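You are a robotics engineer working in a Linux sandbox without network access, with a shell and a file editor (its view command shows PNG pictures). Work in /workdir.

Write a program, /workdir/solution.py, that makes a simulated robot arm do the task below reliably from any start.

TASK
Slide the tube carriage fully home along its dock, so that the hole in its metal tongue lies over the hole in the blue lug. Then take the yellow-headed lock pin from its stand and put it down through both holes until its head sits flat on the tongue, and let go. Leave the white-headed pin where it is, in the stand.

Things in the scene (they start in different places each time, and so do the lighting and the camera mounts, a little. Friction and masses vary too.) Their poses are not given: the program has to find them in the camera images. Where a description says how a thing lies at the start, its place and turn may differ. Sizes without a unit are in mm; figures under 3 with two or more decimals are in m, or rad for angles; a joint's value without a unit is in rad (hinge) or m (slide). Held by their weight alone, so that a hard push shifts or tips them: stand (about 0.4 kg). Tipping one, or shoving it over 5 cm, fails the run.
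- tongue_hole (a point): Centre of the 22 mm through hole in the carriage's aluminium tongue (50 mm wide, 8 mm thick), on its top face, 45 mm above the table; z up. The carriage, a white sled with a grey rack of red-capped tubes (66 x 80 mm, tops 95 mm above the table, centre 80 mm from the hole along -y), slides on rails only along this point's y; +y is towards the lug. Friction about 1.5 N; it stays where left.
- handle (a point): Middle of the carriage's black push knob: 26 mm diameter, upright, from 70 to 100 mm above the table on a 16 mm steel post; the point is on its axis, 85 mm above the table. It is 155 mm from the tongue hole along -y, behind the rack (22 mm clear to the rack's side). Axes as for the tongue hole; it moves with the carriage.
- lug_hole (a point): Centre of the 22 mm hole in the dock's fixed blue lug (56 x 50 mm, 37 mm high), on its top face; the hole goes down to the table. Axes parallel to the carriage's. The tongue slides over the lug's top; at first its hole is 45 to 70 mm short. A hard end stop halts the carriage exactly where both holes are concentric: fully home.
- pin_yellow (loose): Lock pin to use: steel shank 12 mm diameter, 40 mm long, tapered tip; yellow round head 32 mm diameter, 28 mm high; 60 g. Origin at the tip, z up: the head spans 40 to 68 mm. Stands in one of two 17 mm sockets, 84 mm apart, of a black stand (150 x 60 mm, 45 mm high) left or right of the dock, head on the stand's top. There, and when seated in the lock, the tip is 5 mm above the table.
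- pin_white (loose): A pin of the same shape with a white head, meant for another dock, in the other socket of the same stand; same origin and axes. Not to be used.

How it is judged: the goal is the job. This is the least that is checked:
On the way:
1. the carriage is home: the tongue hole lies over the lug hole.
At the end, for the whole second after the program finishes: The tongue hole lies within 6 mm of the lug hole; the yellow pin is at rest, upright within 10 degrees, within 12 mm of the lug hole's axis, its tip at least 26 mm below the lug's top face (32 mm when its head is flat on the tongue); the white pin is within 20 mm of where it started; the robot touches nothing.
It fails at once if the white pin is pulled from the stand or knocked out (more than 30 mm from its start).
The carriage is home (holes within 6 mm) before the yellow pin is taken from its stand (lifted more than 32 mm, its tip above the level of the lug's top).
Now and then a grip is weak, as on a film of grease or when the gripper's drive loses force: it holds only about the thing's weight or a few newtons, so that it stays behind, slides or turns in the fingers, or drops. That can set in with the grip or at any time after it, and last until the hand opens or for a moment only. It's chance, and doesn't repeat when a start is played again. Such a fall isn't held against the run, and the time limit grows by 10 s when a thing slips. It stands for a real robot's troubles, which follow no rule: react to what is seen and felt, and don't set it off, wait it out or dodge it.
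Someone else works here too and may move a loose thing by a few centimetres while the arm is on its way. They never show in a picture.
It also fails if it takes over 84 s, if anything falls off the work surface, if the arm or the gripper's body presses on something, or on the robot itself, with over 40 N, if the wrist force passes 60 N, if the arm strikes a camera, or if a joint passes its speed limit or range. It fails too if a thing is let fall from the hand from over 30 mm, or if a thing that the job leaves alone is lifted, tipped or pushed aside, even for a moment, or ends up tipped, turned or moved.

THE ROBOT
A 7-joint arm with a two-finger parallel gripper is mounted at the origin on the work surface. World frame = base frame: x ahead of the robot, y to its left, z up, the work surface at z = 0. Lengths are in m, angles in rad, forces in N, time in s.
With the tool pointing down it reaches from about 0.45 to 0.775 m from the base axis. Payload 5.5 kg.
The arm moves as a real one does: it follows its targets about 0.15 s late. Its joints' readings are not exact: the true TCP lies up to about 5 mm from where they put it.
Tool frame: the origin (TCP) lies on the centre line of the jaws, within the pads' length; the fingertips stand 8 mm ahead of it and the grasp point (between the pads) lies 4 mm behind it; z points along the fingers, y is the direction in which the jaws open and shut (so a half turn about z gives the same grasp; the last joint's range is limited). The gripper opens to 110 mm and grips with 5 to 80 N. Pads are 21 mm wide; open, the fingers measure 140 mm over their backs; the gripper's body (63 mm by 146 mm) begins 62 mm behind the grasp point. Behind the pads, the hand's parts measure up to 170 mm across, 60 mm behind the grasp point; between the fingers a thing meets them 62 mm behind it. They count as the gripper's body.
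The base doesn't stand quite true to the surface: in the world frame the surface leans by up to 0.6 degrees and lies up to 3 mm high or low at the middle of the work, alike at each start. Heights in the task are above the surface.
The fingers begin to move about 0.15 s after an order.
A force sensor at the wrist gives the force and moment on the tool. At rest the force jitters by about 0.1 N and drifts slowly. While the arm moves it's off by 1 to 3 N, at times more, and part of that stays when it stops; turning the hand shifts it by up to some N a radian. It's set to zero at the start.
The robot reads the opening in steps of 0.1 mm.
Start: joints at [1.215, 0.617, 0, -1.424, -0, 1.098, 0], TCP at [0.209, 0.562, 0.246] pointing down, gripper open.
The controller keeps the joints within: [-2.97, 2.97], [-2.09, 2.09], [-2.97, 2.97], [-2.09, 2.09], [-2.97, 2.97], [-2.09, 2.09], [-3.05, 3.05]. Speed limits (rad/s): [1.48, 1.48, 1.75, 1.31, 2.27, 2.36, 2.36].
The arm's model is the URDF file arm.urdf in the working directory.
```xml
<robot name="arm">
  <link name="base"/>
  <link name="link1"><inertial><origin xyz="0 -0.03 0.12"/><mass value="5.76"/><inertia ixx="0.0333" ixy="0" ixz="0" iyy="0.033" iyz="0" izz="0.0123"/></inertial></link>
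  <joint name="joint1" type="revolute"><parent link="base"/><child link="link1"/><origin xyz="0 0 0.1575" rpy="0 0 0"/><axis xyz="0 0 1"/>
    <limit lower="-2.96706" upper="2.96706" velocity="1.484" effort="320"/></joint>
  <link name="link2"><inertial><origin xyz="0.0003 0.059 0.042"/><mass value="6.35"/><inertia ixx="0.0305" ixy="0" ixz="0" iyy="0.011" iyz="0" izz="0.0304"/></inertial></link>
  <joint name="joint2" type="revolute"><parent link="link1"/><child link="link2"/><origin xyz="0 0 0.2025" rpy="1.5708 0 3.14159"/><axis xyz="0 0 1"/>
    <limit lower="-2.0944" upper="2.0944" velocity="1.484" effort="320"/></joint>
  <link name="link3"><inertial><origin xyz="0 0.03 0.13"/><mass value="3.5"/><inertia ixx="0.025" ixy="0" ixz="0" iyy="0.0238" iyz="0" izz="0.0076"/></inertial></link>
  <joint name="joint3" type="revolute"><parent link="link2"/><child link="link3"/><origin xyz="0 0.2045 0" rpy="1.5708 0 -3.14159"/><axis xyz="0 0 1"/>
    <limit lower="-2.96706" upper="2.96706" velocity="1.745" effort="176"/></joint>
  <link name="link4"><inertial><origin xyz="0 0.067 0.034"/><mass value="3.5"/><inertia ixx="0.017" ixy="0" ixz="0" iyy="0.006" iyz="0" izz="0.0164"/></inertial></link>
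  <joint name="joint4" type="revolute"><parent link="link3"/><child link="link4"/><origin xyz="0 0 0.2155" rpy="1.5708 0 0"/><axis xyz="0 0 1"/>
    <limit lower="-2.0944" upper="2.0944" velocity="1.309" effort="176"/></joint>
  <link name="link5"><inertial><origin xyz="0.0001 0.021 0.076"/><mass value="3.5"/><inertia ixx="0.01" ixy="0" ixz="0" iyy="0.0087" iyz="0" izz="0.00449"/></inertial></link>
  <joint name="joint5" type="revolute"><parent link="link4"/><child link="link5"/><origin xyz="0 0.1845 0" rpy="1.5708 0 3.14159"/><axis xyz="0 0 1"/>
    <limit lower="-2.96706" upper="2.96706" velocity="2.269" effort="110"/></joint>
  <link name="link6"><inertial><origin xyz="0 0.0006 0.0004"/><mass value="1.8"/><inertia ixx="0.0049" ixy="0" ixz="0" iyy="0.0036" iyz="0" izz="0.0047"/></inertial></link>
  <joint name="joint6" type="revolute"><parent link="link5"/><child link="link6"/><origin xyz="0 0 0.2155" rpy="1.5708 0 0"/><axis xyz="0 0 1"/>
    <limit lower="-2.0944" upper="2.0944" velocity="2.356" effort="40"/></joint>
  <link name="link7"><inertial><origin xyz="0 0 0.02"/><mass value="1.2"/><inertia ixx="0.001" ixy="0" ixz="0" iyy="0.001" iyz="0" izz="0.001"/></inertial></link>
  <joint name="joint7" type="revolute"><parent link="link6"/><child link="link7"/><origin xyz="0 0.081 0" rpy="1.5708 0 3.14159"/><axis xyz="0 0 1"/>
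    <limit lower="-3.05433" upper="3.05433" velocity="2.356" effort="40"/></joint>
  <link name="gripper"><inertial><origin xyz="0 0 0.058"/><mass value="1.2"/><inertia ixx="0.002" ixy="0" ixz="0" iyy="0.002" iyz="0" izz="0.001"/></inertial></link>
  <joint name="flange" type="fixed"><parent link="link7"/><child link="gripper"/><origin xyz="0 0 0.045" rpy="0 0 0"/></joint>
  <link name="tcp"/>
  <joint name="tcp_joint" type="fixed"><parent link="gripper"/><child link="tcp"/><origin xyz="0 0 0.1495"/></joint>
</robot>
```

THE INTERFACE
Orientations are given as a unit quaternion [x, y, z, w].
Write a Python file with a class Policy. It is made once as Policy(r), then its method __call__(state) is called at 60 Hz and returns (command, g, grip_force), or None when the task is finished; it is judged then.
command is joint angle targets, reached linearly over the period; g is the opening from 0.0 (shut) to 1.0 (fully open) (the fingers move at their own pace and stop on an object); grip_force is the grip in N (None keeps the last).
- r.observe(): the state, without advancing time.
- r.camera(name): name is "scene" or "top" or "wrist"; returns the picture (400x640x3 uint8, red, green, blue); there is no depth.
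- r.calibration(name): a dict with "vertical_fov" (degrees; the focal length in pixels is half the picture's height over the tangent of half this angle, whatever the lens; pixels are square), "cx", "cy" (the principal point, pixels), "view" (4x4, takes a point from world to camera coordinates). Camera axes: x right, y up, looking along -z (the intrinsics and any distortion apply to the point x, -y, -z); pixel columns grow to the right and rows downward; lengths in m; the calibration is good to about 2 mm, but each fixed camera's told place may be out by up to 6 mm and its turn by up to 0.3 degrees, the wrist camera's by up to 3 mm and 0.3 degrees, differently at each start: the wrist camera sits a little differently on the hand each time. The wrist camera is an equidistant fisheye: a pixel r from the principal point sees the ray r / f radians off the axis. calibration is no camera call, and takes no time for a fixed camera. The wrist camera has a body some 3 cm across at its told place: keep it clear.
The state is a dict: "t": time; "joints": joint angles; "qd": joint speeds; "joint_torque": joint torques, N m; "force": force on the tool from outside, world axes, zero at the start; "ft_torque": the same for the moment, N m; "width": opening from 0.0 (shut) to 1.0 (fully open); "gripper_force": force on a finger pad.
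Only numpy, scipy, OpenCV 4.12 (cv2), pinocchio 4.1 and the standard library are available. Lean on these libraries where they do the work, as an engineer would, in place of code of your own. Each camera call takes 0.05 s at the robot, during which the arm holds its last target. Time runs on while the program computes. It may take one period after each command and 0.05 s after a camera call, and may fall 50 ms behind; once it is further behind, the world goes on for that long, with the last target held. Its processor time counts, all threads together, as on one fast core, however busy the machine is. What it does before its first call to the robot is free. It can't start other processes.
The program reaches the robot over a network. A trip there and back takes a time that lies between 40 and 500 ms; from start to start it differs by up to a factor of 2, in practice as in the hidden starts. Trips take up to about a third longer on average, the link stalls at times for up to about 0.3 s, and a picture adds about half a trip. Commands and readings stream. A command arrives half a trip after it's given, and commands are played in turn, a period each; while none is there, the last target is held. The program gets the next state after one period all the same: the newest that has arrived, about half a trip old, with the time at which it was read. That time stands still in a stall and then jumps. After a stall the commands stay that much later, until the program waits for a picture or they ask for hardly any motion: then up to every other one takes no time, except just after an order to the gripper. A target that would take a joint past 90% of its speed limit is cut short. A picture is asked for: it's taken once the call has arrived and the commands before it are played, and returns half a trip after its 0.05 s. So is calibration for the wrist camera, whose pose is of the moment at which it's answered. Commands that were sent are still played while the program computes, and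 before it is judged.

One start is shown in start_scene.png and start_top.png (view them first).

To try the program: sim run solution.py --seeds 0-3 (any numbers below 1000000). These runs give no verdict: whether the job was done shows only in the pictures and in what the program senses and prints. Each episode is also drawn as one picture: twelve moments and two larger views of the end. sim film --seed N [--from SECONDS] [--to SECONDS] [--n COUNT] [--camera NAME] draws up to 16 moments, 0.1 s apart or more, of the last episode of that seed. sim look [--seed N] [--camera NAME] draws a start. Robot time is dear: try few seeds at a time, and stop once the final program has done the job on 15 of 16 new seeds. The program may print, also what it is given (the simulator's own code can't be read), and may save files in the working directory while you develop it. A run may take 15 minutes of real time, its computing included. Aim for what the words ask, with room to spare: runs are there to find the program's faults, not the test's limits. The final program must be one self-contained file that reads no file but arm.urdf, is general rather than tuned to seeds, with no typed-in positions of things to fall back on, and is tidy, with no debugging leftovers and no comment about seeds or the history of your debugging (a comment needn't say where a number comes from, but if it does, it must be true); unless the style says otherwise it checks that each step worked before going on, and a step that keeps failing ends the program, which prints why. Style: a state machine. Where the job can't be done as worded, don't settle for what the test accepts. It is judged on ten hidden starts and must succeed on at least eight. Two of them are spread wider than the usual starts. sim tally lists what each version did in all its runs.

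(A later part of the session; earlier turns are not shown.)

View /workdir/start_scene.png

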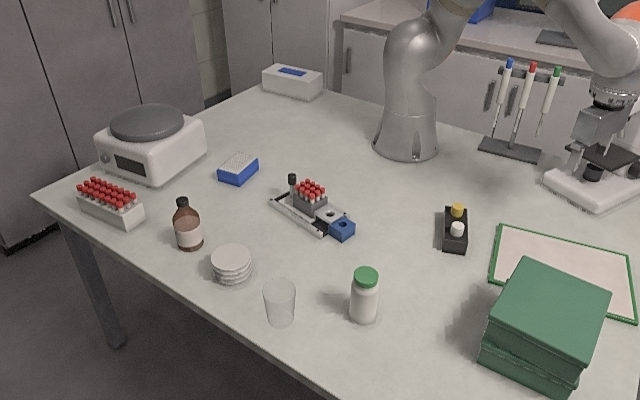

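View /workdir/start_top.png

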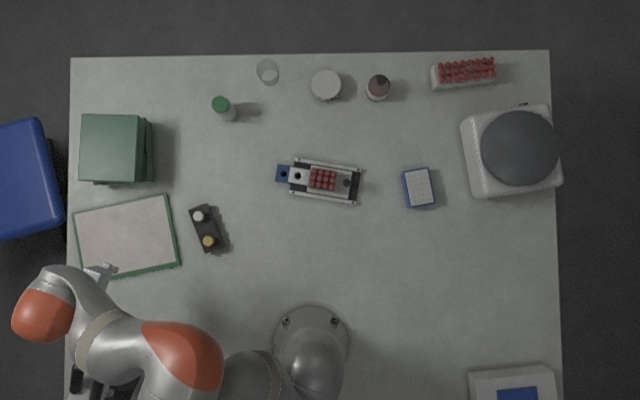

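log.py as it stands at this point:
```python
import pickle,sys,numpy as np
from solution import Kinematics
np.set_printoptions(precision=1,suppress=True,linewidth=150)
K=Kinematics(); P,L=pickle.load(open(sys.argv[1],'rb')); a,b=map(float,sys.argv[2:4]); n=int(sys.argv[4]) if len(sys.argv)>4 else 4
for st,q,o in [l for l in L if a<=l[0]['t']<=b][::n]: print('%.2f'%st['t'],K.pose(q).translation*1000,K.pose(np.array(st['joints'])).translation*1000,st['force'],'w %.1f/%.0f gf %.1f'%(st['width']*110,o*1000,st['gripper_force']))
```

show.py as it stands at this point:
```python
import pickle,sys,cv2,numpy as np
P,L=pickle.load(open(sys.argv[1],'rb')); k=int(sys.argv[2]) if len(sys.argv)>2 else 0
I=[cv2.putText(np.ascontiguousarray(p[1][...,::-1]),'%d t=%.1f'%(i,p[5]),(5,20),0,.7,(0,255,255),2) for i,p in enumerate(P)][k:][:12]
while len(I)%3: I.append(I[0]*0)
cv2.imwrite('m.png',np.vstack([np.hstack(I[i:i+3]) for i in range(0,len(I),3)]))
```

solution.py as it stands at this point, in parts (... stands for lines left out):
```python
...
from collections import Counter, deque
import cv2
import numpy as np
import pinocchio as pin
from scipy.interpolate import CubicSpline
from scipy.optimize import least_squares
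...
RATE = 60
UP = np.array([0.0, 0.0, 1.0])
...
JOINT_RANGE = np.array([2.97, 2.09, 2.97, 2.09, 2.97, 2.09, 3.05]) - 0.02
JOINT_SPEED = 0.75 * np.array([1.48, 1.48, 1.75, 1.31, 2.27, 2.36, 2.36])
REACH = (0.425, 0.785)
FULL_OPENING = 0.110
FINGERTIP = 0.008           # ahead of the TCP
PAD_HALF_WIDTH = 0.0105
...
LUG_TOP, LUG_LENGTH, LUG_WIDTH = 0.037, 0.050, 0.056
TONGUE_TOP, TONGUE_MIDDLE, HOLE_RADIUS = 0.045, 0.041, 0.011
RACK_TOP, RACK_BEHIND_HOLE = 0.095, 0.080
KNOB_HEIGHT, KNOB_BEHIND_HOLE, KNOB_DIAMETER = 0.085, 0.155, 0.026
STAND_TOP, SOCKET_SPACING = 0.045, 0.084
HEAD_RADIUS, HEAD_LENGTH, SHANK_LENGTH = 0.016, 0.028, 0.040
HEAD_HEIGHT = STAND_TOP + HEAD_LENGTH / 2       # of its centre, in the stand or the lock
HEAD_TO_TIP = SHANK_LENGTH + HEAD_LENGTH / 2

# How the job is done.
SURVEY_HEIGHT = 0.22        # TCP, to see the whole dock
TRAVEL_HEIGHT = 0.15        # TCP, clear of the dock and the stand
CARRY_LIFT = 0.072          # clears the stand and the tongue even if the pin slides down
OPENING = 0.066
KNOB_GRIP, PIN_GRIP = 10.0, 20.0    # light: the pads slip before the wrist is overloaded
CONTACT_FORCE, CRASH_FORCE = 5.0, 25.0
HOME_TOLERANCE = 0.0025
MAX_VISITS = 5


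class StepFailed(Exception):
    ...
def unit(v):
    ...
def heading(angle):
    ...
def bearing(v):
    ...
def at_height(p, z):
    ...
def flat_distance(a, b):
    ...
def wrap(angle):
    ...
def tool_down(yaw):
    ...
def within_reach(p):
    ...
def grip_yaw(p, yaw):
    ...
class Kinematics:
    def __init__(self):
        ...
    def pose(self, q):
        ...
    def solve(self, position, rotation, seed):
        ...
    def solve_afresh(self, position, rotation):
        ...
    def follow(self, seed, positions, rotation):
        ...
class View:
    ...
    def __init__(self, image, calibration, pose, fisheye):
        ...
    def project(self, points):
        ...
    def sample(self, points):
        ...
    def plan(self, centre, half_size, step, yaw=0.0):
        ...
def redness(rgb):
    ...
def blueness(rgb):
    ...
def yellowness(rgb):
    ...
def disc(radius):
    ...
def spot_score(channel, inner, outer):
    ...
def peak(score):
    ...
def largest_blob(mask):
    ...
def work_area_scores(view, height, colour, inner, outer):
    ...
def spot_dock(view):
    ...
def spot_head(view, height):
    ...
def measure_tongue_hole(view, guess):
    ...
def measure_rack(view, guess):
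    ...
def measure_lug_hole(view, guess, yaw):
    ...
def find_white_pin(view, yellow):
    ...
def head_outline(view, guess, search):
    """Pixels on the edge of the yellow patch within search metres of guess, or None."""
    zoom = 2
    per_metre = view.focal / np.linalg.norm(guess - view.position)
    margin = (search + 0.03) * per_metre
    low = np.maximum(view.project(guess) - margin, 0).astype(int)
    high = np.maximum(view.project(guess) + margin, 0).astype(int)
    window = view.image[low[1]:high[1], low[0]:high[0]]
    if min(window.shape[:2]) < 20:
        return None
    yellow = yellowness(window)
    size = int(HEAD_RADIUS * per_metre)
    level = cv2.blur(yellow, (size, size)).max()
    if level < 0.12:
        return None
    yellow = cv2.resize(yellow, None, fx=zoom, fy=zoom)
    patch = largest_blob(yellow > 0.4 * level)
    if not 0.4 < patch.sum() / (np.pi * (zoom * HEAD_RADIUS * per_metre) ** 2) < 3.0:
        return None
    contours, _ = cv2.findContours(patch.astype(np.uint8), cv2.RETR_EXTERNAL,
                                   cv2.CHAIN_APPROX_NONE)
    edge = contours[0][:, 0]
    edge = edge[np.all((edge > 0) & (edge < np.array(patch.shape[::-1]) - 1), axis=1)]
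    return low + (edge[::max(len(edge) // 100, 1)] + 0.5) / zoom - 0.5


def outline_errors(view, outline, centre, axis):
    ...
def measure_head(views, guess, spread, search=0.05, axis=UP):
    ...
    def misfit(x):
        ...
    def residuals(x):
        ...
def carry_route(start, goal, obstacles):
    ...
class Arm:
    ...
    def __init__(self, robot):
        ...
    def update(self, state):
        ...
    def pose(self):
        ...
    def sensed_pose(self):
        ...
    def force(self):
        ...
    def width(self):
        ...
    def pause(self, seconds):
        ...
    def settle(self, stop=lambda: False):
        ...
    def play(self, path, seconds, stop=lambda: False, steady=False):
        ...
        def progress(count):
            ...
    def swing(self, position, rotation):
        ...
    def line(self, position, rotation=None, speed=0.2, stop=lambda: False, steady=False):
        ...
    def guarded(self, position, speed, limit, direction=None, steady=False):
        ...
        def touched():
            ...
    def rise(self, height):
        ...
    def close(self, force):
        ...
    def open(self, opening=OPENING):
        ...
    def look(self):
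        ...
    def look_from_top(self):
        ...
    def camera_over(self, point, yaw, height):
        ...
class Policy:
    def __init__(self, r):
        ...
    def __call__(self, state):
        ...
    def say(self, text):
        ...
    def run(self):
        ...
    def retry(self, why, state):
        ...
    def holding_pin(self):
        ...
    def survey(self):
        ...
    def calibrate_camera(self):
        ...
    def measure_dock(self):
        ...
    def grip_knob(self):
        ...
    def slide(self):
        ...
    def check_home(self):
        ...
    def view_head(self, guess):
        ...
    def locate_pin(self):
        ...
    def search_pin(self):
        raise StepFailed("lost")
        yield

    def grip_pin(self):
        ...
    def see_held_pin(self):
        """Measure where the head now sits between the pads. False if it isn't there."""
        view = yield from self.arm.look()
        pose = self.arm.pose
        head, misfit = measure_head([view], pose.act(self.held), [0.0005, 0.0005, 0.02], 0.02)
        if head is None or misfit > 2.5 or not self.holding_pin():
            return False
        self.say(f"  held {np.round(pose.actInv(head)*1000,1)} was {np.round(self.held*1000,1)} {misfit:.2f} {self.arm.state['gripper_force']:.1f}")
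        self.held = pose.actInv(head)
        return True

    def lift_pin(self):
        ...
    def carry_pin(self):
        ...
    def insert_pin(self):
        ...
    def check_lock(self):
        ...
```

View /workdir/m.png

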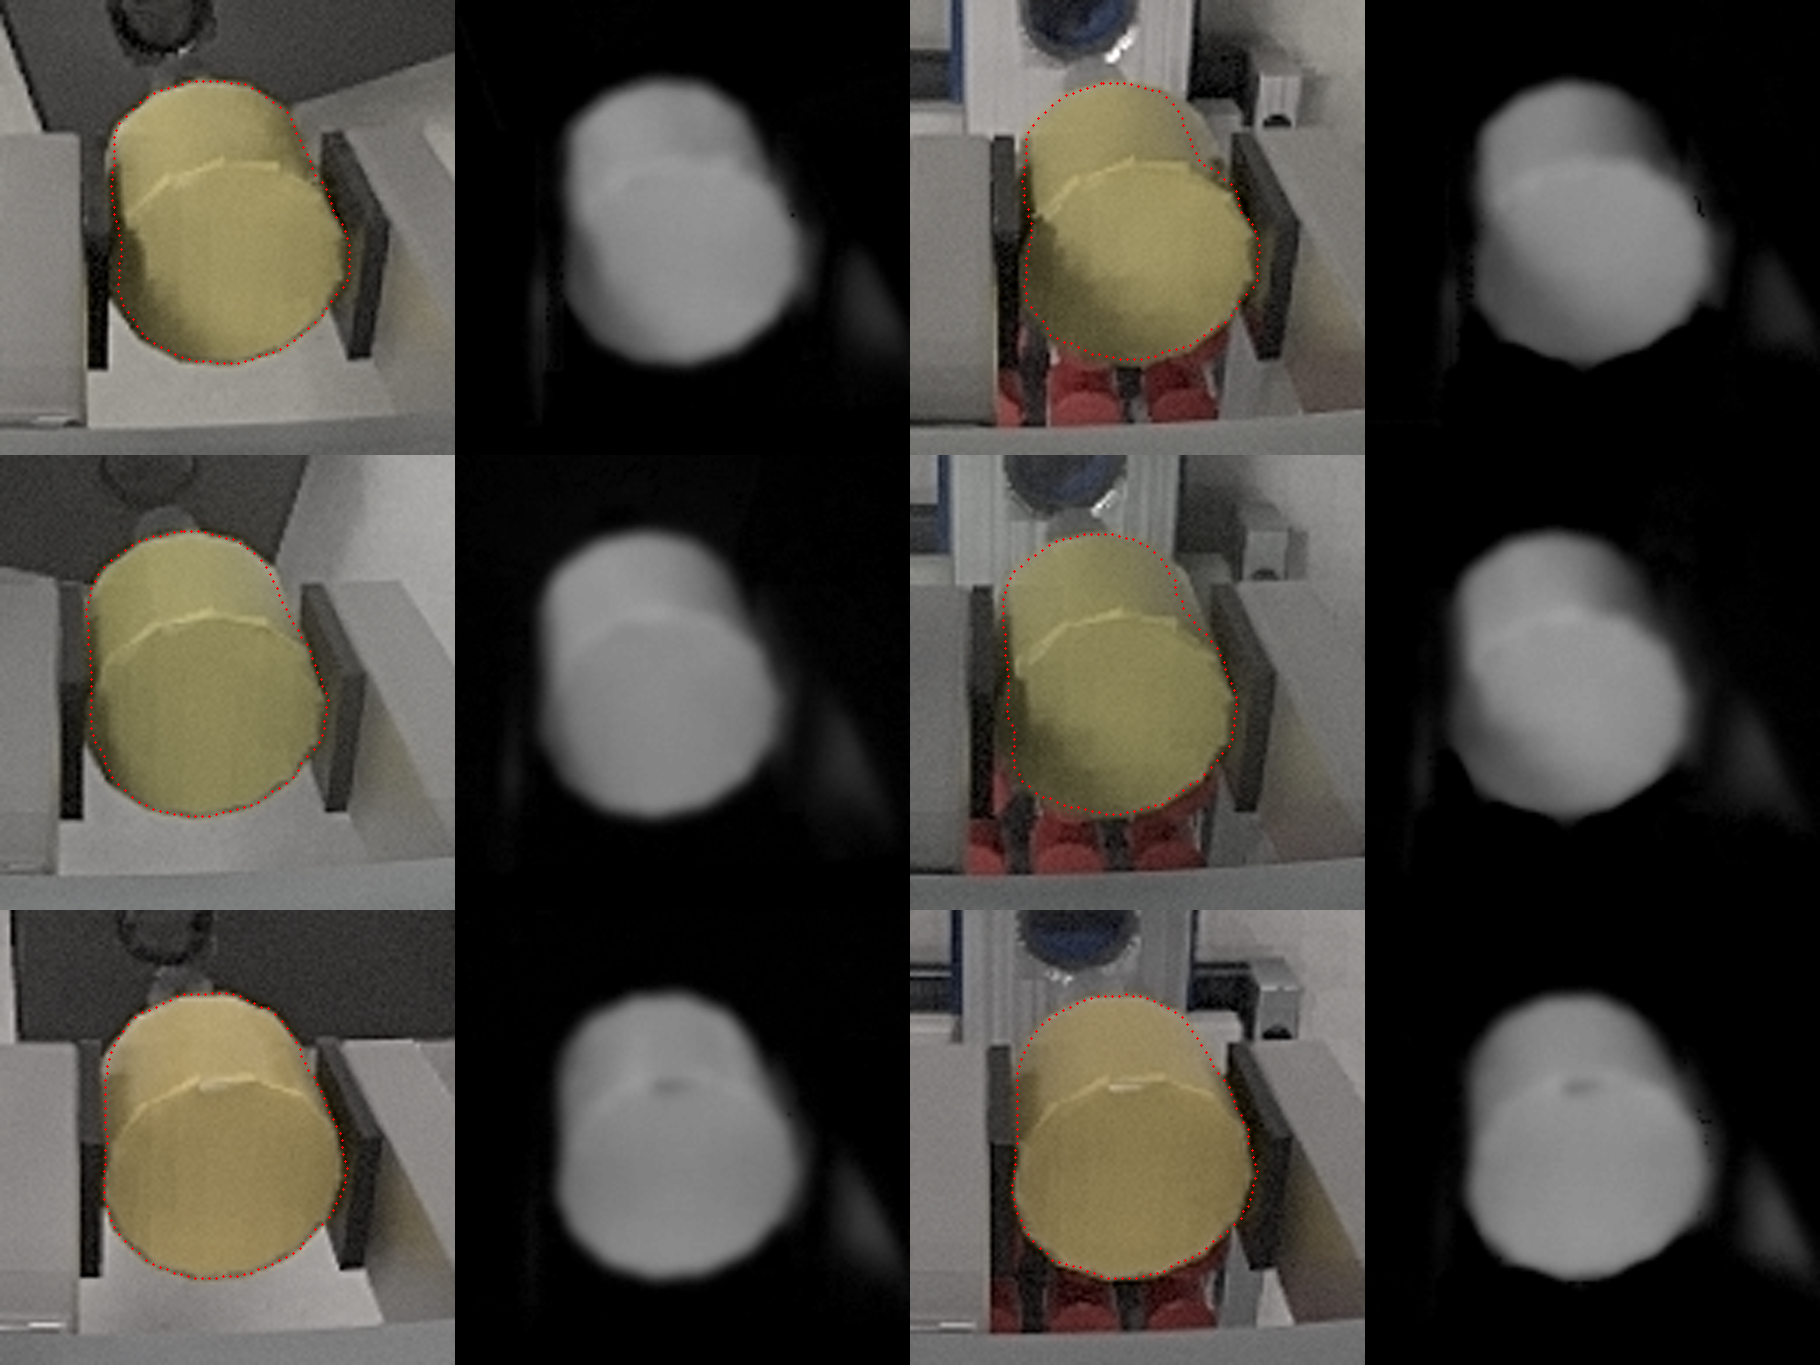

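```bash
cd /workdir; python3 - <<'E'
s=open('solution.py').read()
s=s.replace("KNOB_GRIP, PIN_GRIP = 10.0, 20.0 ","KNOB_GRIP, PIN_GRIP = 8.0, 12.0  ")
s=s.replace("""    contours, _ = cv2.findContours(patch.astype(np.uint8), cv2.RETR_EXTERNAL,
                                   cv2.CHAIN_APPROX_NONE)
""","""    patch = patch.astype(np.uint8)
    cv2.fillConvexPoly(patch, cv2.convexHull(cv2.findNonZero(patch)), 1)
    contours, _ = cv2.findContours(patch, cv2.RETR_EXTERNAL, cv2.CHAIN_APPROX_NONE)
""")
s=s.replace("if head is None or misfit > 2.5 or not self.holding_pin():","if head is None or not self.holding_pin():")
s=s.replace("""        raise StepFailed("lost")
        yield
""","""        yield from self.arm.pause(1.5)
        yield from self.arm.open()
        yield from self.arm.rise(.2)
        yield from self.arm.look()
        self.arm.look_from_top()
        raise StepFailed("lost")
""")
open('solution.py','w').write(s)
E
cat solution.py rec.txt > dev.py; sim run dev.py --seeds 3-10 | grep -vE "s  [a-z_]+$|white \[|first \["
```

```text
seed 3: ran (38.78 s, 0.07 s of it while the program computed)
  peaks (forces smoothed over 0.04 s; joint_speed as a share of its limit): {'wrist_N': 23.83, 'joint_speed': 0.74}
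  printed:
      6.6 s    mount error [-0.6  0. ] mm
      7.3 s    46.0 mm short, aside 0.1, rack 79.4
     14.0 s    stop felt True at -0.0, 7.4 N
     16.0 s    the holes are 1.0 mm apart
     19.6 s    both [ 0.53054209 -0.37026419  0.06237161] 0.34
     21.9 s    between fingers [ 0.7 -0.6 -0.1] 0.54
     22.9 s    width 0.0316 [-0.04442341  0.10688723  0.05701763]
     24.4 s    held [ 0.  -0.4  5.3] was [ 0. -0.  2.] 1.65 5.8
     28.2 s    held [ 0.1 -0.7  6.4] was [ 0.  -0.4  5.3] 1.54 12.0
     33.5 s    early False felt True above -4.6 [-1.07175808  0.0333598   5.57326097]
     37.1 s    both [0.55291868 0.03144199 0.05773403] 0.49
     37.1 s    off [ 0.8 -0.5 -4.6]
     37.1 s  done: the carriage is home and the yellow pin is seated
    d/r_214000697.pkl
seed 4: ran (40.22 s, 0.08 s of it while the program computed)
  peaks (forces smoothed over 0.04 s; joint_speed as a share of its limit): {'wrist_N': 24.27, 'joint_speed': 0.74}
  printed:
      7.0 s    mount error [-0.2 -0.1] mm
      7.7 s    46.4 mm short, aside 0.3, rack 78.1
     14.7 s    stop felt True at 0.4, 6.6 N
     16.8 s    the holes are 0.6 mm apart
     20.5 s    both [ 0.45956933 -0.37859235  0.05972462] 0.33
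     23.0 s    between fingers [ 0.6  0.5 -0.1] 0.75
     24.0 s    width 0.0316 [ 0.07968944 -0.07798821  0.18559777]
     25.5 s    held [-0.  -0.6  2.8] was [ 0. -0.  2.] 1.57 12.0
     29.4 s    held [ 0.  -1.   2.7] was [-0.  -0.6  2.8] 1.89 12.0
     34.7 s    early False felt True above -3.8 [-0.92087801 -0.23562288  5.00305682]
     38.5 s    both [ 0.68053028 -0.00604001  0.05477536] 0.45
     38.5 s    off [ 0.5 -0.5 -4.9]
     38.5 s  done: the carriage is home and the yellow pin is seated
    d/r_214000995.pkl
seed 5: ran (46.17 s, 0.13 s of it while the program computed)
  peaks (forces smoothed over 0.04 s; joint_speed as a share of its limit): {'wrist_N': 26.43, 'joint_speed': 0.74}
  printed:
      7.0 s    mount error [1.6 1.4] mm
      7.8 s    62.7 mm short, aside -0.2, rack 78.5
     14.0 s    stop felt True at 0.8, 7.4 N
     16.1 s    the holes are 1.1 mm apart
     19.6 s    both [0.50017537 0.22006841 0.05609328] 0.33
     22.2 s    between fingers [-0.  -0.6 -0.1] 0.78
     23.2 s    width 0.0316 [-0.23601092 -0.2070465   0.50236872]
     25.4 s    the pin slipped out of the hand
     28.3 s    both [0.50036917 0.21986784 0.05580183] 0.28
     30.8 s    between fingers [ 0.  -0.5 -0.1] 0.81
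     31.9 s    width 0.0316 [-0.17474759 -0.22062793  0.67768742]
     33.4 s    held [ 0.1 -0.4  2.2] was [-0. -0.  2.] 1.36 12.0
     36.0 s    held [ 0.2 -0.6  2.8] was [ 0.1 -0.4  2.2] 1.80 12.0
     40.6 s    early False felt True above 0.4 [-0.99587646  0.11046433  5.16058836]
     44.3 s    both [0.70015339 0.0376764  0.0557894 ] 0.41
     44.3 s    off [ 0.3 -0.2 -0. ]
     44.3 s  done: the carriage is home and the yellow pin is seated
    d/r_214037574.pkl
seed 6: ran (39.51 s, 0.08 s of it while the program computed)
  peaks (forces smoothed over 0.04 s; joint_speed as a share of its limit): {'wrist_N': 25.2, 'joint_speed': 0.74}
  printed:
      7.0 s    mount error [-0.7  0.9] mm
      7.7 s    67.9 mm short, aside 0.1, rack 79.9
     14.9 s    stop felt True at -0.6, 8.1 N
     17.0 s    the holes are 0.5 mm apart
     21.1 s    both [0.38409652 0.35923514 0.05900312] 0.35
     23.6 s    between fingers [ 0.5 -0.4 -0.1] 0.62
     24.6 s    width 0.0315 [-0.53356435 -0.08391652  0.7848615 ]
     26.1 s    held [-0.  -0.5  2. ] was [-0. -0.  2.] 1.45 12.0
     29.7 s    held [ 0.  -1.   3.2] was [-0.  -0.5  2. ] 1.51 12.0
     34.1 s    early False felt True above 0.9 [-0.89772401  0.04760146  5.18439813]
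     37.7 s    both [0.6771484  0.00611064 0.05898361] 0.54
     37.7 s    off [ 0.3 -0.6 -0. ]
     37.7 s  done: the carriage is home and the yellow pin is seated
    d/r_213999941.pkl
seed 7: ran (40.34 s, 0.07 s of it while the program computed)
  peaks (forces smoothed over 0.04 s; joint_speed as a share of its limit): {'wrist_N': 23.37, 'joint_speed': 0.74}
  printed:
      6.6 s    mount error [-1.2 -0.4] mm
      7.3 s    65.8 mm short, aside 0.0, rack 78.9
     14.7 s    stop felt True at 0.6, 6.9 N
     16.8 s    the holes are 1.3 mm apart
     20.4 s    both [ 0.51564142 -0.26443337  0.06034312] 0.35
     22.9 s    between fingers [ 0.3 -0.3 -0.1] 0.73
     23.9 s    width 0.0316 [-0.13637871  0.18087495  0.18641114]
     25.5 s    held [ 0.  -0.4  3. ] was [ 0. -0.  2.] 1.26 12.0
     29.3 s    held [ 0.1 -0.7  3.8] was [ 0.  -0.4  3. ] 1.97 12.0
     34.9 s    early False felt True above -5.0 [-0.87515011 -0.08929327  5.07893494]
     38.6 s    both [0.59321616 0.14775282 0.05369775] 0.48
     38.6 s    off [ 0.5 -0.5 -6.6]
     38.6 s  done: the carriage is home and the yellow pin is seated
    d/r_214065540.pkl
seed 8: ran (44.82 s, 0.11 s of it while the program computed)
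  peaks (forces smoothed over 0.04 s; joint_speed as a share of its limit): {'wrist_N': 22.92, 'joint_speed': 0.74}
  printed:
      6.5 s    mount error [-1.4 -0.1] mm
      7.3 s    66.3 mm short, aside 0.0, rack 79.3
     13.7 s    stop felt True at 0.3, 6.9 N
     15.8 s    the holes are 0.1 mm apart
     19.0 s    both [0.46114911 0.30546163 0.0574499 ] 0.32
     21.5 s    between fingers [-0.  -0.5 -0.1] 1.01
     22.6 s    width 0.0316 [ 0.89425824 -0.3472329   0.49560795]
     24.7 s    the pin slipped out of the hand
     27.6 s    both [0.46136253 0.30519036 0.05682082] 0.42
     30.1 s    between fingers [ 0.  -0.5 -0.1] 0.74
     31.2 s    width 0.0316 [ 0.97028928 -0.37924629  0.62232231]
     32.7 s    held [ 0.1 -0.2  1.9] was [-0. -0.  2.] 1.06 12.0
     34.7 s    held [ 0.3 -0.4  2.5] was [ 0.1 -0.2  1.9] 1.78 12.0
     39.3 s    early False felt True above 0.3 [-1.00232686 -0.07954629  4.78286367]
     43.0 s    both [0.47033148 0.14247405 0.05667455] 0.49
     43.0 s    off [ 0.3 -0.1 -0.1]
     43.0 s  done: the carriage is home and the yellow pin is seated
    d/r_214088373.pkl
seed 9: ran (36.42 s, 0.08 s of it while the program computed)
  peaks (forces smoothed over 0.04 s; joint_speed as a share of its limit): {'wrist_N': 23.78, 'joint_speed': 0.74}
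  printed:
      6.4 s    mount error [0.1 1.6] mm
      7.1 s    50.8 mm short, aside 0.4, rack 78.9
     13.9 s    stop felt True at -0.1, 7.9 N
     15.9 s    the holes are 0.5 mm apart
     19.3 s    both [0.58255119 0.40347845 0.05772531] 0.29
     21.7 s    between fingers [-0.  -0.4 -0.1] 0.73
     22.6 s    width 0.0316 [-0.08993936  0.50463196  0.09976671]
     24.1 s    held [ 0.1 -0.4  2.5] was [-0. -0.  2.] 1.42 12.0
     26.8 s    held [ 0.2 -0.7  2.9] was [ 0.1 -0.4  2.5] 1.47 12.0
     31.1 s    early False felt True above 0.7 [-0.83389733 -0.05787001  5.4308344 ]
     34.7 s    both [0.49657025 0.10812543 0.05718782] 0.44
     34.7 s    off [ 0.6 -0.2 -0.5]
     34.7 s  done: the carriage is home and the yellow pin is seated
    d/r_214062117.pkl
seed 10: ran (41.02 s, 0.09 s of it while the program computed)
  peaks (forces smoothed over 0.04 s; joint_speed as a share of its limit): {'wrist_N': 26.57, 'joint_speed': 0.74}
  printed:
      6.7 s    mount error [-2.3 -2.1] mm
      7.5 s    48.5 mm short, aside 0.2, rack 78.2
     14.8 s    stop felt True at 0.5, 6.6 N
     16.8 s    the holes are 1.3 mm apart
     20.7 s    both [ 0.44230107 -0.31836385  0.06014854] 0.40
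     23.2 s    between fingers [ 0.3 -0.2 -0.1] 0.69
     24.3 s    width 0.0316 [-0.21526268 -0.15117507  0.21898304]
     25.8 s    held [ 0.  -0.5  2.2] was [ 0. -0.  2.] 1.81 12.0
     29.8 s    held [ 0.1 -0.9  3.2] was [ 0.  -0.5  2.2] 1.50 12.0
     35.4 s    early False felt True above -4.7 [-1.25006287 -0.29353896  5.52573768]
     39.2 s    both [0.59016746 0.10766818 0.0528731 ] 0.53
     39.2 s    off [ 0.5 -1.  -7.3]
     39.2 s  done: the carriage is home and the yellow pin is seated
    d/r_214107387.pkl
seed 3 drawn, picture: /workdir/pics/film_16_3.png
seed 4 drawn, picture: /workdir/pics/film_16_4.png
seed 5 drawn, picture: /workdir/pics/film_16_5.png
seed 6 drawn, picture: /workdir/pics/film_16_6.png
seed 7 drawn, picture: /workdir/pics/film_16_7.png
seed 8 drawn, picture: /workdir/pics/film_16_8.png
seed 9 drawn, picture: /workdir/pics/film_16_9.png
seed 10 drawn, picture: /workdir/pics/film_16_10.png
8 run
```

```bash
cd /workdir; python3 log.py d/r_214000697.pkl 22.7 28.3 6; echo;python3 log.py d/r_214037574.pkl 23.1 25.5 4; echo; python3 log.py d/r_214088373.pkl 22.5 24.7 4; python3 show.py d/r_214000697.pkl 6
```

View /workdir/m.png

```text
22.71 [ 530.5 -370.3   64.4] [ 530.5 -370.3   64.4] [-0.6  1.  -0. ] w 31.6/0 gf 12.0
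22.81 [ 530.5 -370.3   64.4] [ 530.5 -370.3   64.4] [-0.   0.1  0.1] w 31.6/0 gf 12.0
22.91 [ 530.5 -370.3   64.7] [ 530.5 -370.3   64.4] [ 0.   0.2 -0. ] w 31.6/0 gf 12.0
23.01 [ 530.5 -370.3   67.6] [ 530.5 -370.3   64.4] [-0.   0.   0.2] w 31.6/0 gf 12.0
23.11 [ 530.5 -370.3   73.2] [ 530.5 -370.3   64.4] [-0.1  0.1 -0.1] w 31.6/0 gf 12.0
23.21 [ 530.5 -370.3   80.9] [ 530.5 -370.2   64.9] [-0.1  0.1 -1.1] w 31.6/0 gf 12.0
23.31 [ 530.5 -370.3   90.2] [ 530.5 -370.2   67.2] [ 0.2  0.1 -1.4] w 31.6/0 gf 12.0
23.41 [ 530.5 -370.3  100.4] [ 530.5 -370.2   72. ] [-0.  -0.1 -1.6] w 31.6/0 gf 12.0
23.51 [ 530.5 -370.3  110.5] [ 530.5 -370.2   78.9] [-0.3 -0.1 -1.5] w 31.6/0 gf 12.0
23.61 [ 530.5 -370.3  119.8] [ 530.5 -370.2   87.6] [ 0.   0.1 -1.1] w 31.6/0 gf 12.0
23.71 [ 530.5 -370.3  127.6] [ 530.5 -370.3   97.3] [-0.2 -0.2 -1. ] w 31.6/0 gf 12.0
23.81 [ 530.5 -370.3  133.1] [ 530.6 -370.3  107.3] [-0.1  0.4 -0.8] w 31.6/0 gf 12.0
23.91 [ 530.5 -370.3  136. ] [ 530.6 -370.3  116.6] [ 0.1  0.5 -0.4] w 31.6/0 gf 12.0
24.01 [ 530.5 -370.3  136.4] [ 530.6 -370.3  124.7] [ 0.1  0.3 -0.4] w 31.6/0 gf 12.0
24.11 [ 530.5 -370.3  136.4] [ 530.6 -370.3  130.8] [-0.1  0.3 -0.3] w 31.6/0 gf 12.0
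24.21 [ 530.5 -370.3  136.4] [ 530.6 -370.3  134.4] [ 0.   0.1 -0.3] w 31.6/0 gf 12.0
24.31 [ 530.5 -370.3  136.4] [ 530.6 -370.3  135.8] [-0.2  0.1 -0.9] w 31.6/0 gf 12.0
24.72 [ 530.9 -369.7  136.4] [ 530.5 -370.3  136.3] [-0.1  0.2 -1. ] w 31.5/0 gf 12.0
24.82 [ 534.1 -365.1  136.4] [ 530.5 -370.3  136.3] [-0.3  0.1 -0.8] w 31.5/0 gf 12.0
24.92 [ 540.2 -356.1  136.4] [ 530.5 -370.2  136.3] [-0.3  0.  -0.9] w 31.5/0 gf 12.0
25.02 [ 549.1 -343.   136.4] [ 531.2 -369.3  136.3] [-0.6 -0.1 -0.8] w 31.5/0 gf 12.0
25.12 [ 560.4 -325.9  136.4] [ 533.7 -365.7  136.3] [-0.7 -0.7 -1.1] w 31.5/0 gf 12.0
25.22 [ 573.7 -305.5  136.4] [ 538.9 -358.   136.3] [-0.4 -0.7 -1.1] w 31.5/0 gf 12.0
25.32 [ 588.4 -282.2  136.4] [ 547.  -346.2  136.3] [-1.  -1.1 -0.4] w 31.5/0 gf 12.0
25.42 [ 604.  -256.7  136.4] [ 557.5 -330.6  136.3] [-0.8 -0.2 -0.7] w 31.5/0 gf 12.0
25.52 [ 619.9 -229.5  136.4] [ 570.2 -311.4  136.4] [-0.6 -0.9 -0.8] w 31.5/0 gf 12.0
25.62 [ 635.3 -201.3  136.4] [ 584.4 -289.2  136.4] [-0.2 -1.  -0.7] w 31.5/0 gf 12.0
25.72 [ 649.9 -172.8  136.4] [ 599.6 -264.5  136.4] [-0.6 -0.8 -0.7] w 31.5/0 gf 12.0
25.82 [ 662.9 -144.6  136.4] [ 615.3 -238.   136.4] [ 0.6 -0.3 -0.8] w 31.5/0 gf 12.0
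25.92 [ 673.8 -117.4  136.4] [ 630.8 -210.4  136.4] [ 0.2 -0.3 -0.5] w 31.5/0 gf 12.0
26.02 [682.4 -91.5 136.4] [ 645.5 -182.1  136.4] [ 0.4  0.8 -1.4] w 31.5/0 gf 12.0
26.12 [688.2 -67.6 136.4] [ 658.8 -154.   136.3] [ 0.1  0.9 -1.2] w 31.5/0 gf 12.0
26.22 [691.  -45.9 136.4] [ 670.3 -126.5  136.3] [ 1.   0.7 -1.3] w 31.5/0 gf 12.0
26.32 [690.8 -26.7 136.4] [ 679.5 -100.2  136.3] [ 1.7  0.1 -1. ] w 31.5/0 gf 12.0
26.42 [687.6 -10.2 136.4] [686.  -75.7 136.3] [ 1.4  0.6 -1.5] w 31.5/0 gf 12.0
26.52 [681.6   3.6 136.4] [689.6 -53.3 136.3] [-0.2  0.1 -0.9] w 31.5/0 gf 12.0
26.62 [673.   14.7 136.4] [690.3 -33.3 136.3] [ 1.1  0.5 -0.8] w 31.5/0 gf 12.0
26.72 [662.2  23.2 136.4] [688.  -16.  136.3] [ 0.6  0.6 -0.8] w 31.5/0 gf 12.0
26.82 [649.7  29.3 136.4] [682.9  -1.3 136.3] [ 1.   0.6 -0.7] w 31.5/0 gf 12.0
26.92 [636.   33.4 136.4] [675.2  10.7 136.3] [ 0.6  0.8 -1.3] w 31.5/0 gf 12.0
27.02 [621.8  35.7 136.4] [665.2  20.  136.3] [ 0.3  0.4 -0.9] w 31.5/0 gf 12.0
27.12 [607.5  36.7 136.4] [653.4  27.  136.3] [ 0.5  0.4 -0.8] w 31.5/0 gf 12.0
27.22 [593.8  36.5 136.4] [640.2  31.8 136.4] [ 0.   0.6 -1.2] w 31.5/0 gf 12.0
27.32 [581.3  35.8 136.4] [626.3  34.7 136.4] [-0.4  0.8 -0.8] w 31.5/0 gf 12.0
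27.42 [570.5  34.7 136.4] [612.2  36.1 136.4] [ 0.1  0.6 -1. ] w 31.5/0 gf 12.0
27.52 [561.9  33.5 136.4] [598.5  36.4 136.4] [-0.4  0.3 -1.7] w 31.5/0 gf 12.0
27.62 [555.7  32.6 136.4] [585.7  35.9 136.4] [ 0.4 -0.2 -1.2] w 31.5/0 gf 12.0
27.72 [552.3  32.  136.4] [574.5  34.9 136.4] [-0.4 -0.3 -0.1] w 31.5/0 gf 12.0
27.82 [551.7  31.9 136.4] [565.2  33.9 136.4] [-0.5 -0.3 -0.5] w 31.5/0 gf 12.0
27.92 [551.7  31.9 136.4] [558.3  32.9 136.4] [-0.4  0.3 -1.1] w 31.5/0 gf 12.0
28.02 [551.7  31.9 136.4] [554.1  32.3 136.4] [-0.7 -0.1 -1.1] w 31.5/0 gf 12.0
28.12 [551.7  31.9 136.4] [552.4  32.  136.4] [-0.4 -0.1 -0.9] w 31.5/0 gf 12.0

23.10 [500.2 220.1  58.1] [500.2 220.1  58.1] [-0.2 -0.2  0.6] w 31.6/0 gf 12.0
23.17 [500.2 220.1  58.1] [500.2 220.1  58.1] [-0.2 -0.4  0.6] w 31.6/0 gf 12.0
23.23 [500.2 220.1  58.1] [500.2 220.1  58.1] [-0.  -0.2  0.1] w 31.6/0 gf 12.0
23.29 [500.2 220.1  59.1] [500.2 220.1  58.1] [-0.  -0.2  0.4] w 31.7/0 gf 4.4
23.37 [500.2 220.1  61.3] [500.2 220.1  58.1] [-0.2 -0.2  0.3] w 31.7/0 gf 4.0
23.43 [500.2 220.1  64.8] [500.2 220.1  58.1] [ 0.  -0.1  0.2] w 31.7/0 gf 4.0
23.50 [500.2 220.1  69.3] [500.2 220.1  58.1] [ 0.1 -0.2  0.3] w 31.7/0 gf 4.0
23.57 [500.2 220.1  74.6] [500.2 220.1  58.2] [-0.1 -0.1 -0.6] w 31.7/0 gf 4.0
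23.63 [500.2 220.1  80.7] [500.1 220.   58.9] [-0.5 -0.3 -1. ] w 31.7/0 gf 4.0
23.70 [500.2 220.1  87.3] [500.1 220.   60.4] [-0.5 -0.4 -1.3] w 31.7/0 gf 4.0
23.77 [500.2 220.1  94.1] [500.1 220.   63.1] [-0.2 -0.2 -1.4] w 31.7/0 gf 4.0
23.83 [500.2 220.1 100.9] [500.1 220.   66.7] [ 0.1 -0.  -1.5] w 31.7/0 gf 4.0
23.90 [500.2 220.1 107.5] [500.1 220.1  71.4] [-0.3  0.2 -0.8] w 31.6/0 gf 4.0
23.97 [500.2 220.1 113.6] [500.2 220.1  76.9] [-0.6 -0.3 -0.6] w 31.4/0 gf 4.0
24.03 [500.2 220.1 116.3] [500.2 220.1  82.9] [-0.7 -0.5 -0. ] w 15.3/0 gf 0.0
24.10 [500.2 220.1 116.3] [500.2 220.1  89.4] [-0.1 -0.6 -0.2] w 3.7/0 gf 0.0
24.17 [500.2 220.1 116.3] [500.2 220.1  96.1] [-0.3 -0.4  0.1] w 0.9/0 gf 0.0
24.23 [500.2 220.1 116.3] [500.2 220.1 102.6] [-0.4  0.1 -0.3] w 0.5/0 gf 0.0
24.30 [500.2 220.1 116.3] [500.3 220.1 108.8] [-0.2  0.2  1.5] w 0.5/0 gf 0.0
24.37 [500.2 220.1 116.3] [500.3 220.1 112.9] [-0.3 -0.4  1.1] w 0.5/0 gf 0.0
24.82 [500.2 220.1 116.3] [500.2 220.1 116.3] [-0.1 -0.2 -0.2] w 0.5/66 gf 0.0
24.89 [500.2 220.1 116.3] [500.2 220.1 116.3] [-0.  -0.2 -0.1] w 0.5/66 gf 0.0
24.96 [500.2 220.1 116.3] [500.2 220.1 116.3] [-0.1 -0.2 -0.2] w 0.5/66 gf 0.0
25.02 [500.2 220.1 116.3] [500.2 220.1 116.3] [-0.2 -0.2 -0.2] w 0.5/66 gf 0.0
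25.09 [500.2 220.1 116.3] [500.2 220.1 116.3] [-0.1 -0.3 -0.2] w 0.5/66 gf 0.0
25.16 [500.2 220.1 116.3] [500.2 220.1 116.3] [-0.1 -0.3 -0.2] w 0.5/66 gf 0.0
25.23 [500.2 220.1 116.3] [500.2 220.1 116.3] [-0.1 -0.2 -0.2] w 7.2/66 gf 0.0
25.29 [500.2 220.1 116.3] [500.2 220.1 116.3] [-0.3 -0.2 -0.3] w 29.5/66 gf 0.0
25.36 [500.2 220.1 116.3] [500.2 220.1 116.3] [-0.  -0.2 -0.2] w 54.0/66 gf 0.0
25.43 [500.2 220.1 116.9] [500.2 220.1 116.3] [-0.1 -0.2 -0.4] w 63.1/66 gf 0.0
25.49 [500.2 220.1 119.2] [500.2 220.1 116.3] [-0.1 -0.2 -0.1] w 65.3/66 gf 0.0

22.50 [461.1 305.5  59.4] [461.2 305.5  59.5] [ 1.  -0.4  0.5] w 31.6/0 gf 12.0
22.57 [461.1 305.5  59.5] [461.2 305.5  59.5] [ 0.9 -0.2  0.3] w 31.6/0 gf 9.0
22.63 [461.1 305.5  60.4] [461.2 305.5  59.5] [ 1.1 -0.3  0.2] w 31.7/0 gf 2.8
22.70 [461.1 305.5  62.6] [461.2 305.5  59.5] [ 1.  -0.4  0.1] w 31.7/0 gf 2.6
22.77 [461.1 305.5  65.9] [461.2 305.5  59.5] [ 1.1 -0.2  0.2] w 31.7/0 gf 2.6
22.83 [461.1 305.5  70.3] [461.1 305.5  59.5] [ 1.  -0.4 -0. ] w 31.7/0 gf 2.6
22.90 [461.1 305.5  75.5] [461.1 305.4  59.6] [ 1.2 -0.4 -0.3] w 31.7/0 gf 2.6
22.97 [461.1 305.5  81.5] [461.1 305.4  60.2] [ 1.1 -0.2 -0.6] w 31.7/0 gf 2.6
23.03 [461.1 305.5  87.9] [461.1 305.4  61.7] [ 1.1 -0.3 -1. ] w 31.7/0 gf 2.6
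23.10 [461.1 305.5  94.6] [461.1 305.4  64.3] [ 1.  -0.3 -0.7] w 31.7/0 gf 2.6
23.17 [461.1 305.5 101.3] [461.1 305.4  67.9] [ 0.9 -0.3 -0.7] w 31.7/0 gf 2.6
23.23 [461.1 305.5 107.9] [461.1 305.4  72.4] [ 0.9 -0.4 -0.6] w 31.6/0 gf 2.6
23.30 [461.1 305.5 113.9] [461.1 305.4  77.7] [ 0.8 -0.3 -0.7] w 31.4/0 gf 2.6
23.37 [461.1 305.5 116.7] [461.2 305.5  83.7] [ 1.1 -0.6 -0.4] w 11.9/0 gf 0.0
23.43 [461.1 305.5 116.7] [461.2 305.5  90. ] [ 0.8 -0.2 -0.2] w 3.0/0 gf 0.0
23.50 [461.1 305.5 116.7] [461.2 305.5  96.6] [ 1.6 -0.1  0.2] w 0.7/0 gf 0.0
23.57 [461.1 305.5 116.7] [461.2 305.5 103.1] [ 1.  -0.4  0.5] w 0.5/0 gf 0.0
23.63 [461.1 305.5 116.7] [461.2 305.5 109.2] [ 0.8 -0.4  0.9] w 0.5/0 gf 0.0
23.70 [461.1 305.5 116.7] [461.3 305.6 113.3] [ 0.9 -0.1  1.3] w 0.5/0 gf 0.0
24.15 [461.1 305.5 116.7] [461.2 305.5 116.7] [ 1.  -0.2  0. ] w 0.5/66 gf 0.0
24.22 [461.1 305.5 116.7] [461.2 305.5 116.7] [ 1.1 -0.3  0. ] w 0.5/66 gf 0.0
24.28 [461.1 305.5 116.7] [461.1 305.5 116.7] [ 1.1 -0.3 -0.1] w 0.5/66 gf 0.0
24.35 [461.1 305.5 116.7] [461.2 305.5 116.7] [ 1.  -0.3 -0.1] w 0.5/66 gf 0.0
24.42 [461.1 305.5 116.7] [461.1 305.5 116.7] [ 1.1 -0.3 -0.1] w 0.5/66 gf 0.0
24.48 [461.1 305.5 116.7] [461.1 305.5 116.7] [ 1.  -0.4 -0. ] w 0.5/66 gf 0.0
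24.55 [461.1 305.5 116.7] [461.1 305.5 116.7] [ 1.  -0.4 -0.2] w 9.6/66 gf 0.0
24.62 [461.1 305.5 116.7] [461.2 305.5 116.7] [ 1.1 -0.3 -0.1] w 32.6/66 gf 0.0
24.68 [461.1 305.5 116.7] [461.2 305.5 116.7] [ 1.2 -0.3 -0.2] w 56.0/66 gf 0.0
```

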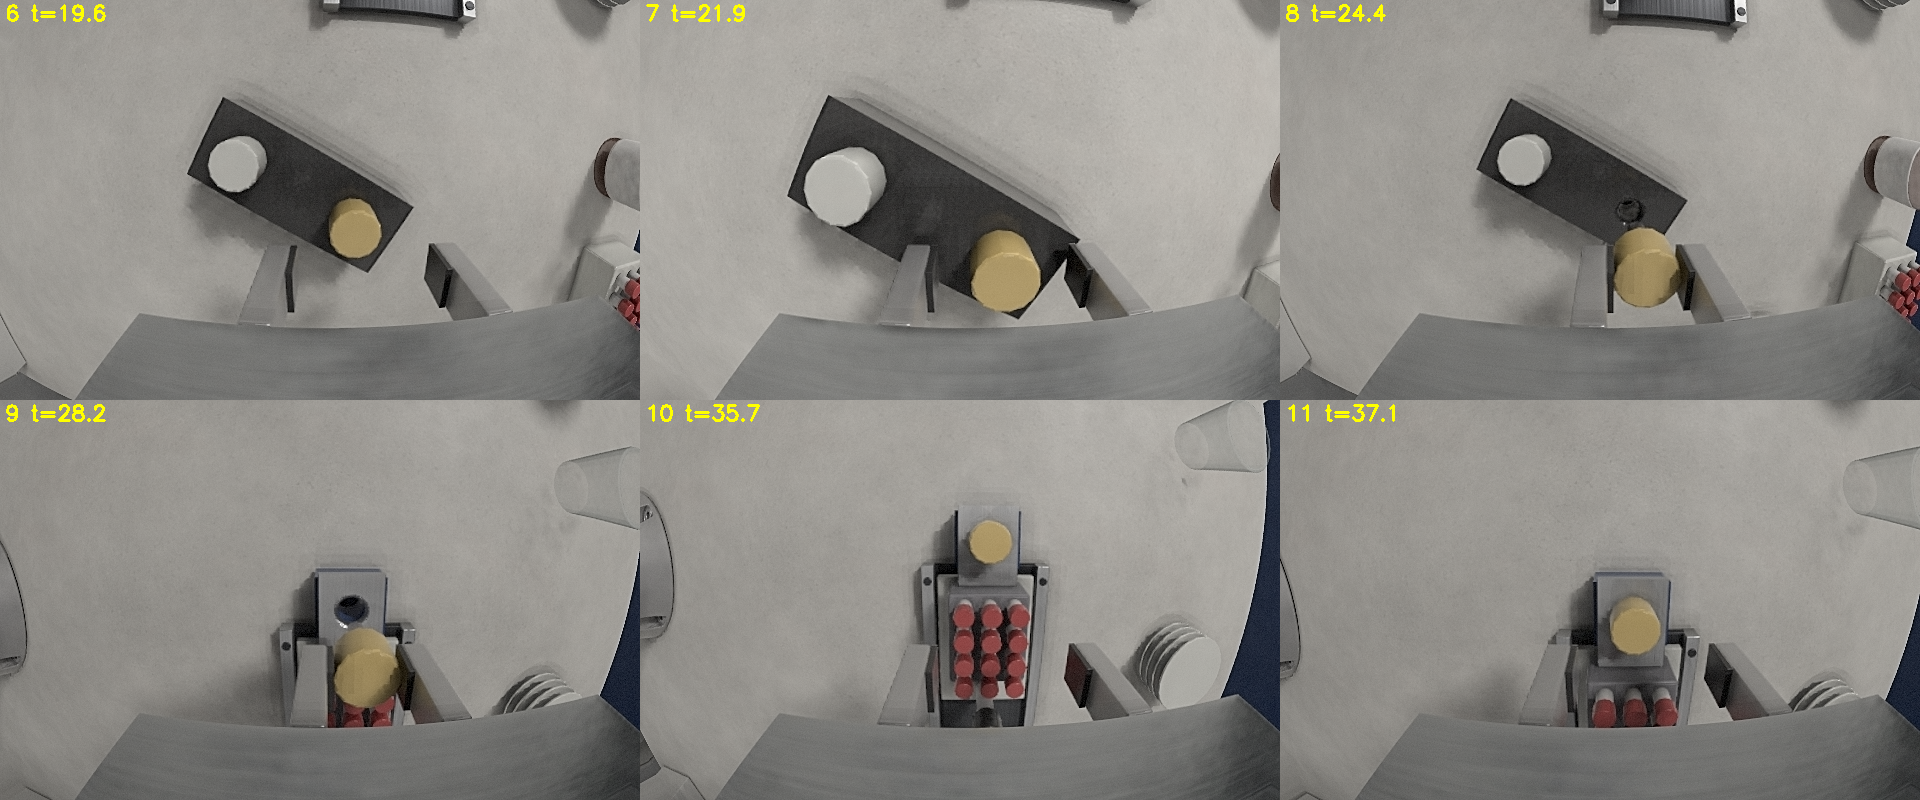

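```bash
cd /workdir; cat > drop.txt <<'E'

_Q=Policy
class Policy(_Q):
    dropped=False
    def carry_pin(s):
        g=super().carry_pin(); n=0
        if s.dropped: return (yield from g)
        s.dropped=True; k=int(np.random.default_rng().integers(35,110)); print('test release at tick',k)
        try:
            while True:
                next(g); n+=1
                if n==k: s.arm.opening=.034
                if n==k+20: s.arm.opening=0.
                yield
        except StopIteration as e: return e.value
E
cat > look.txt <<'E'
_Z=Policy
class Policy(_Z):
    def search_pin(s):
        a=s.arm; p=a.sensed_pose.translation
        yield from a.open(); yield from a.line(at_height(p,.22)); v=yield from a.look()
        h=spot_head(v,.016); print(p,h)
        if h is not None:
            yield from a.swing(*a.camera_over(h,1.57,.13)); yield from a.look()
            yield from a.line(a.pose.translation+[0,.07,0]); yield from a.look()
        return None
E
cat solution.py drop.txt look.txt rec.txt > dev.py; sim run dev.py --seeds 2-4 | grep -vE "s  [a-z_]+$|white \[|first \["
```

```text
seed 2: ran (32.71 s, 0.08 s of it while the program computed)
  peaks (forces smoothed over 0.04 s; joint_speed as a share of its limit): {'wrist_N': 16.45, 'joint_speed': 0.74}
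  printed:
      6.6 s    mount error [-2.8  1.5] mm
      7.3 s    57.3 mm short, aside -0.1, rack 78.7
     13.0 s    stop felt True at 0.2, 6.5 N
     15.1 s    the holes are 0.3 mm apart
     18.3 s    both [ 0.4864161  -0.3430794   0.06085655] 0.27
     20.7 s    between fingers [-0.1 -0.3 -0.1] 0.48
     21.6 s    width 0.0316 [-0.15122669  0.09289086  0.48522098]
     23.1 s    held [ 0.1 -0.3  1.8] was [ 0. -0.  2.] 0.57 12.0
    test release at tick 101
     26.2 s    the pin was dropped
    [ 0.49301832 -0.00954575  0.1348809 ] [0.524 0.028 0.016]
     31.0 s  done: the carriage is home and the yellow pin is seated
    d/r_214212161.pkl
seed 3: ran (33.92 s, 0.09 s of it while the program computed)
  peaks (forces smoothed over 0.04 s; joint_speed as a share of its limit): {'wrist_N': 19.45, 'joint_speed': 0.74}
  printed:
      6.6 s    mount error [-0.6  0.1] mm
      7.3 s    46.0 mm short, aside 0.1, rack 79.4
     14.0 s    stop felt True at -0.1, 8.0 N
     16.1 s    the holes are 1.1 mm apart
     19.6 s    both [ 0.53054428 -0.37029823  0.06236766] 0.36
     22.0 s    between fingers [ 0.6 -0.6 -0.1] 0.53
     22.9 s    width 0.0316 [-0.03458105  0.13094286  0.10434052]
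     24.4 s    held [ 0.  -0.5  2. ] was [ 0. -0.  2.] 1.80 12.0
    test release at tick 89
     27.3 s    the pin was dropped
    [0.64667453 0.0304114  0.13643397] [0.704 0.028 0.016]
     32.2 s  done: the carriage is home and the yellow pin is seated
    d/r_214214551.pkl
seed 4: ran (35.28 s, 0.08 s of it while the program computed)
  peaks (forces smoothed over 0.04 s; joint_speed as a share of its limit): {'wrist_N': 21.93, 'joint_speed': 0.74}
  printed:
      7.0 s    mount error [-0.2 -0.1] mm
      7.7 s    46.4 mm short, aside 0.3, rack 78.1
     14.7 s    stop felt True at 0.4, 6.6 N
     16.8 s    the holes are 0.6 mm apart
     20.5 s    both [ 0.45956933 -0.37859235  0.05972462] 0.33
     23.0 s    between fingers [ 0.6  0.5 -0.1] 0.75
     24.0 s    width 0.0316 [ 0.07968944 -0.07798821  0.18559777]
     25.5 s    held [-0.  -0.6  2.8] was [ 0. -0.  2.] 1.57 12.0
    test release at tick 89
     28.5 s    the pin was dropped
    [0.63129498 0.03826342 0.13368079] [0.608 0.088 0.016]
     33.5 s  done: the carriage is home and the yellow pin is seated
    d/r_214212543.pkl
seed 2 drawn, picture: /workdir/pics/film_19_2.png
seed 3 drawn, picture: /workdir/pics/film_19_3.png
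seed 4 drawn, picture: /workdir/pics/film_19_4.png
3 run
```

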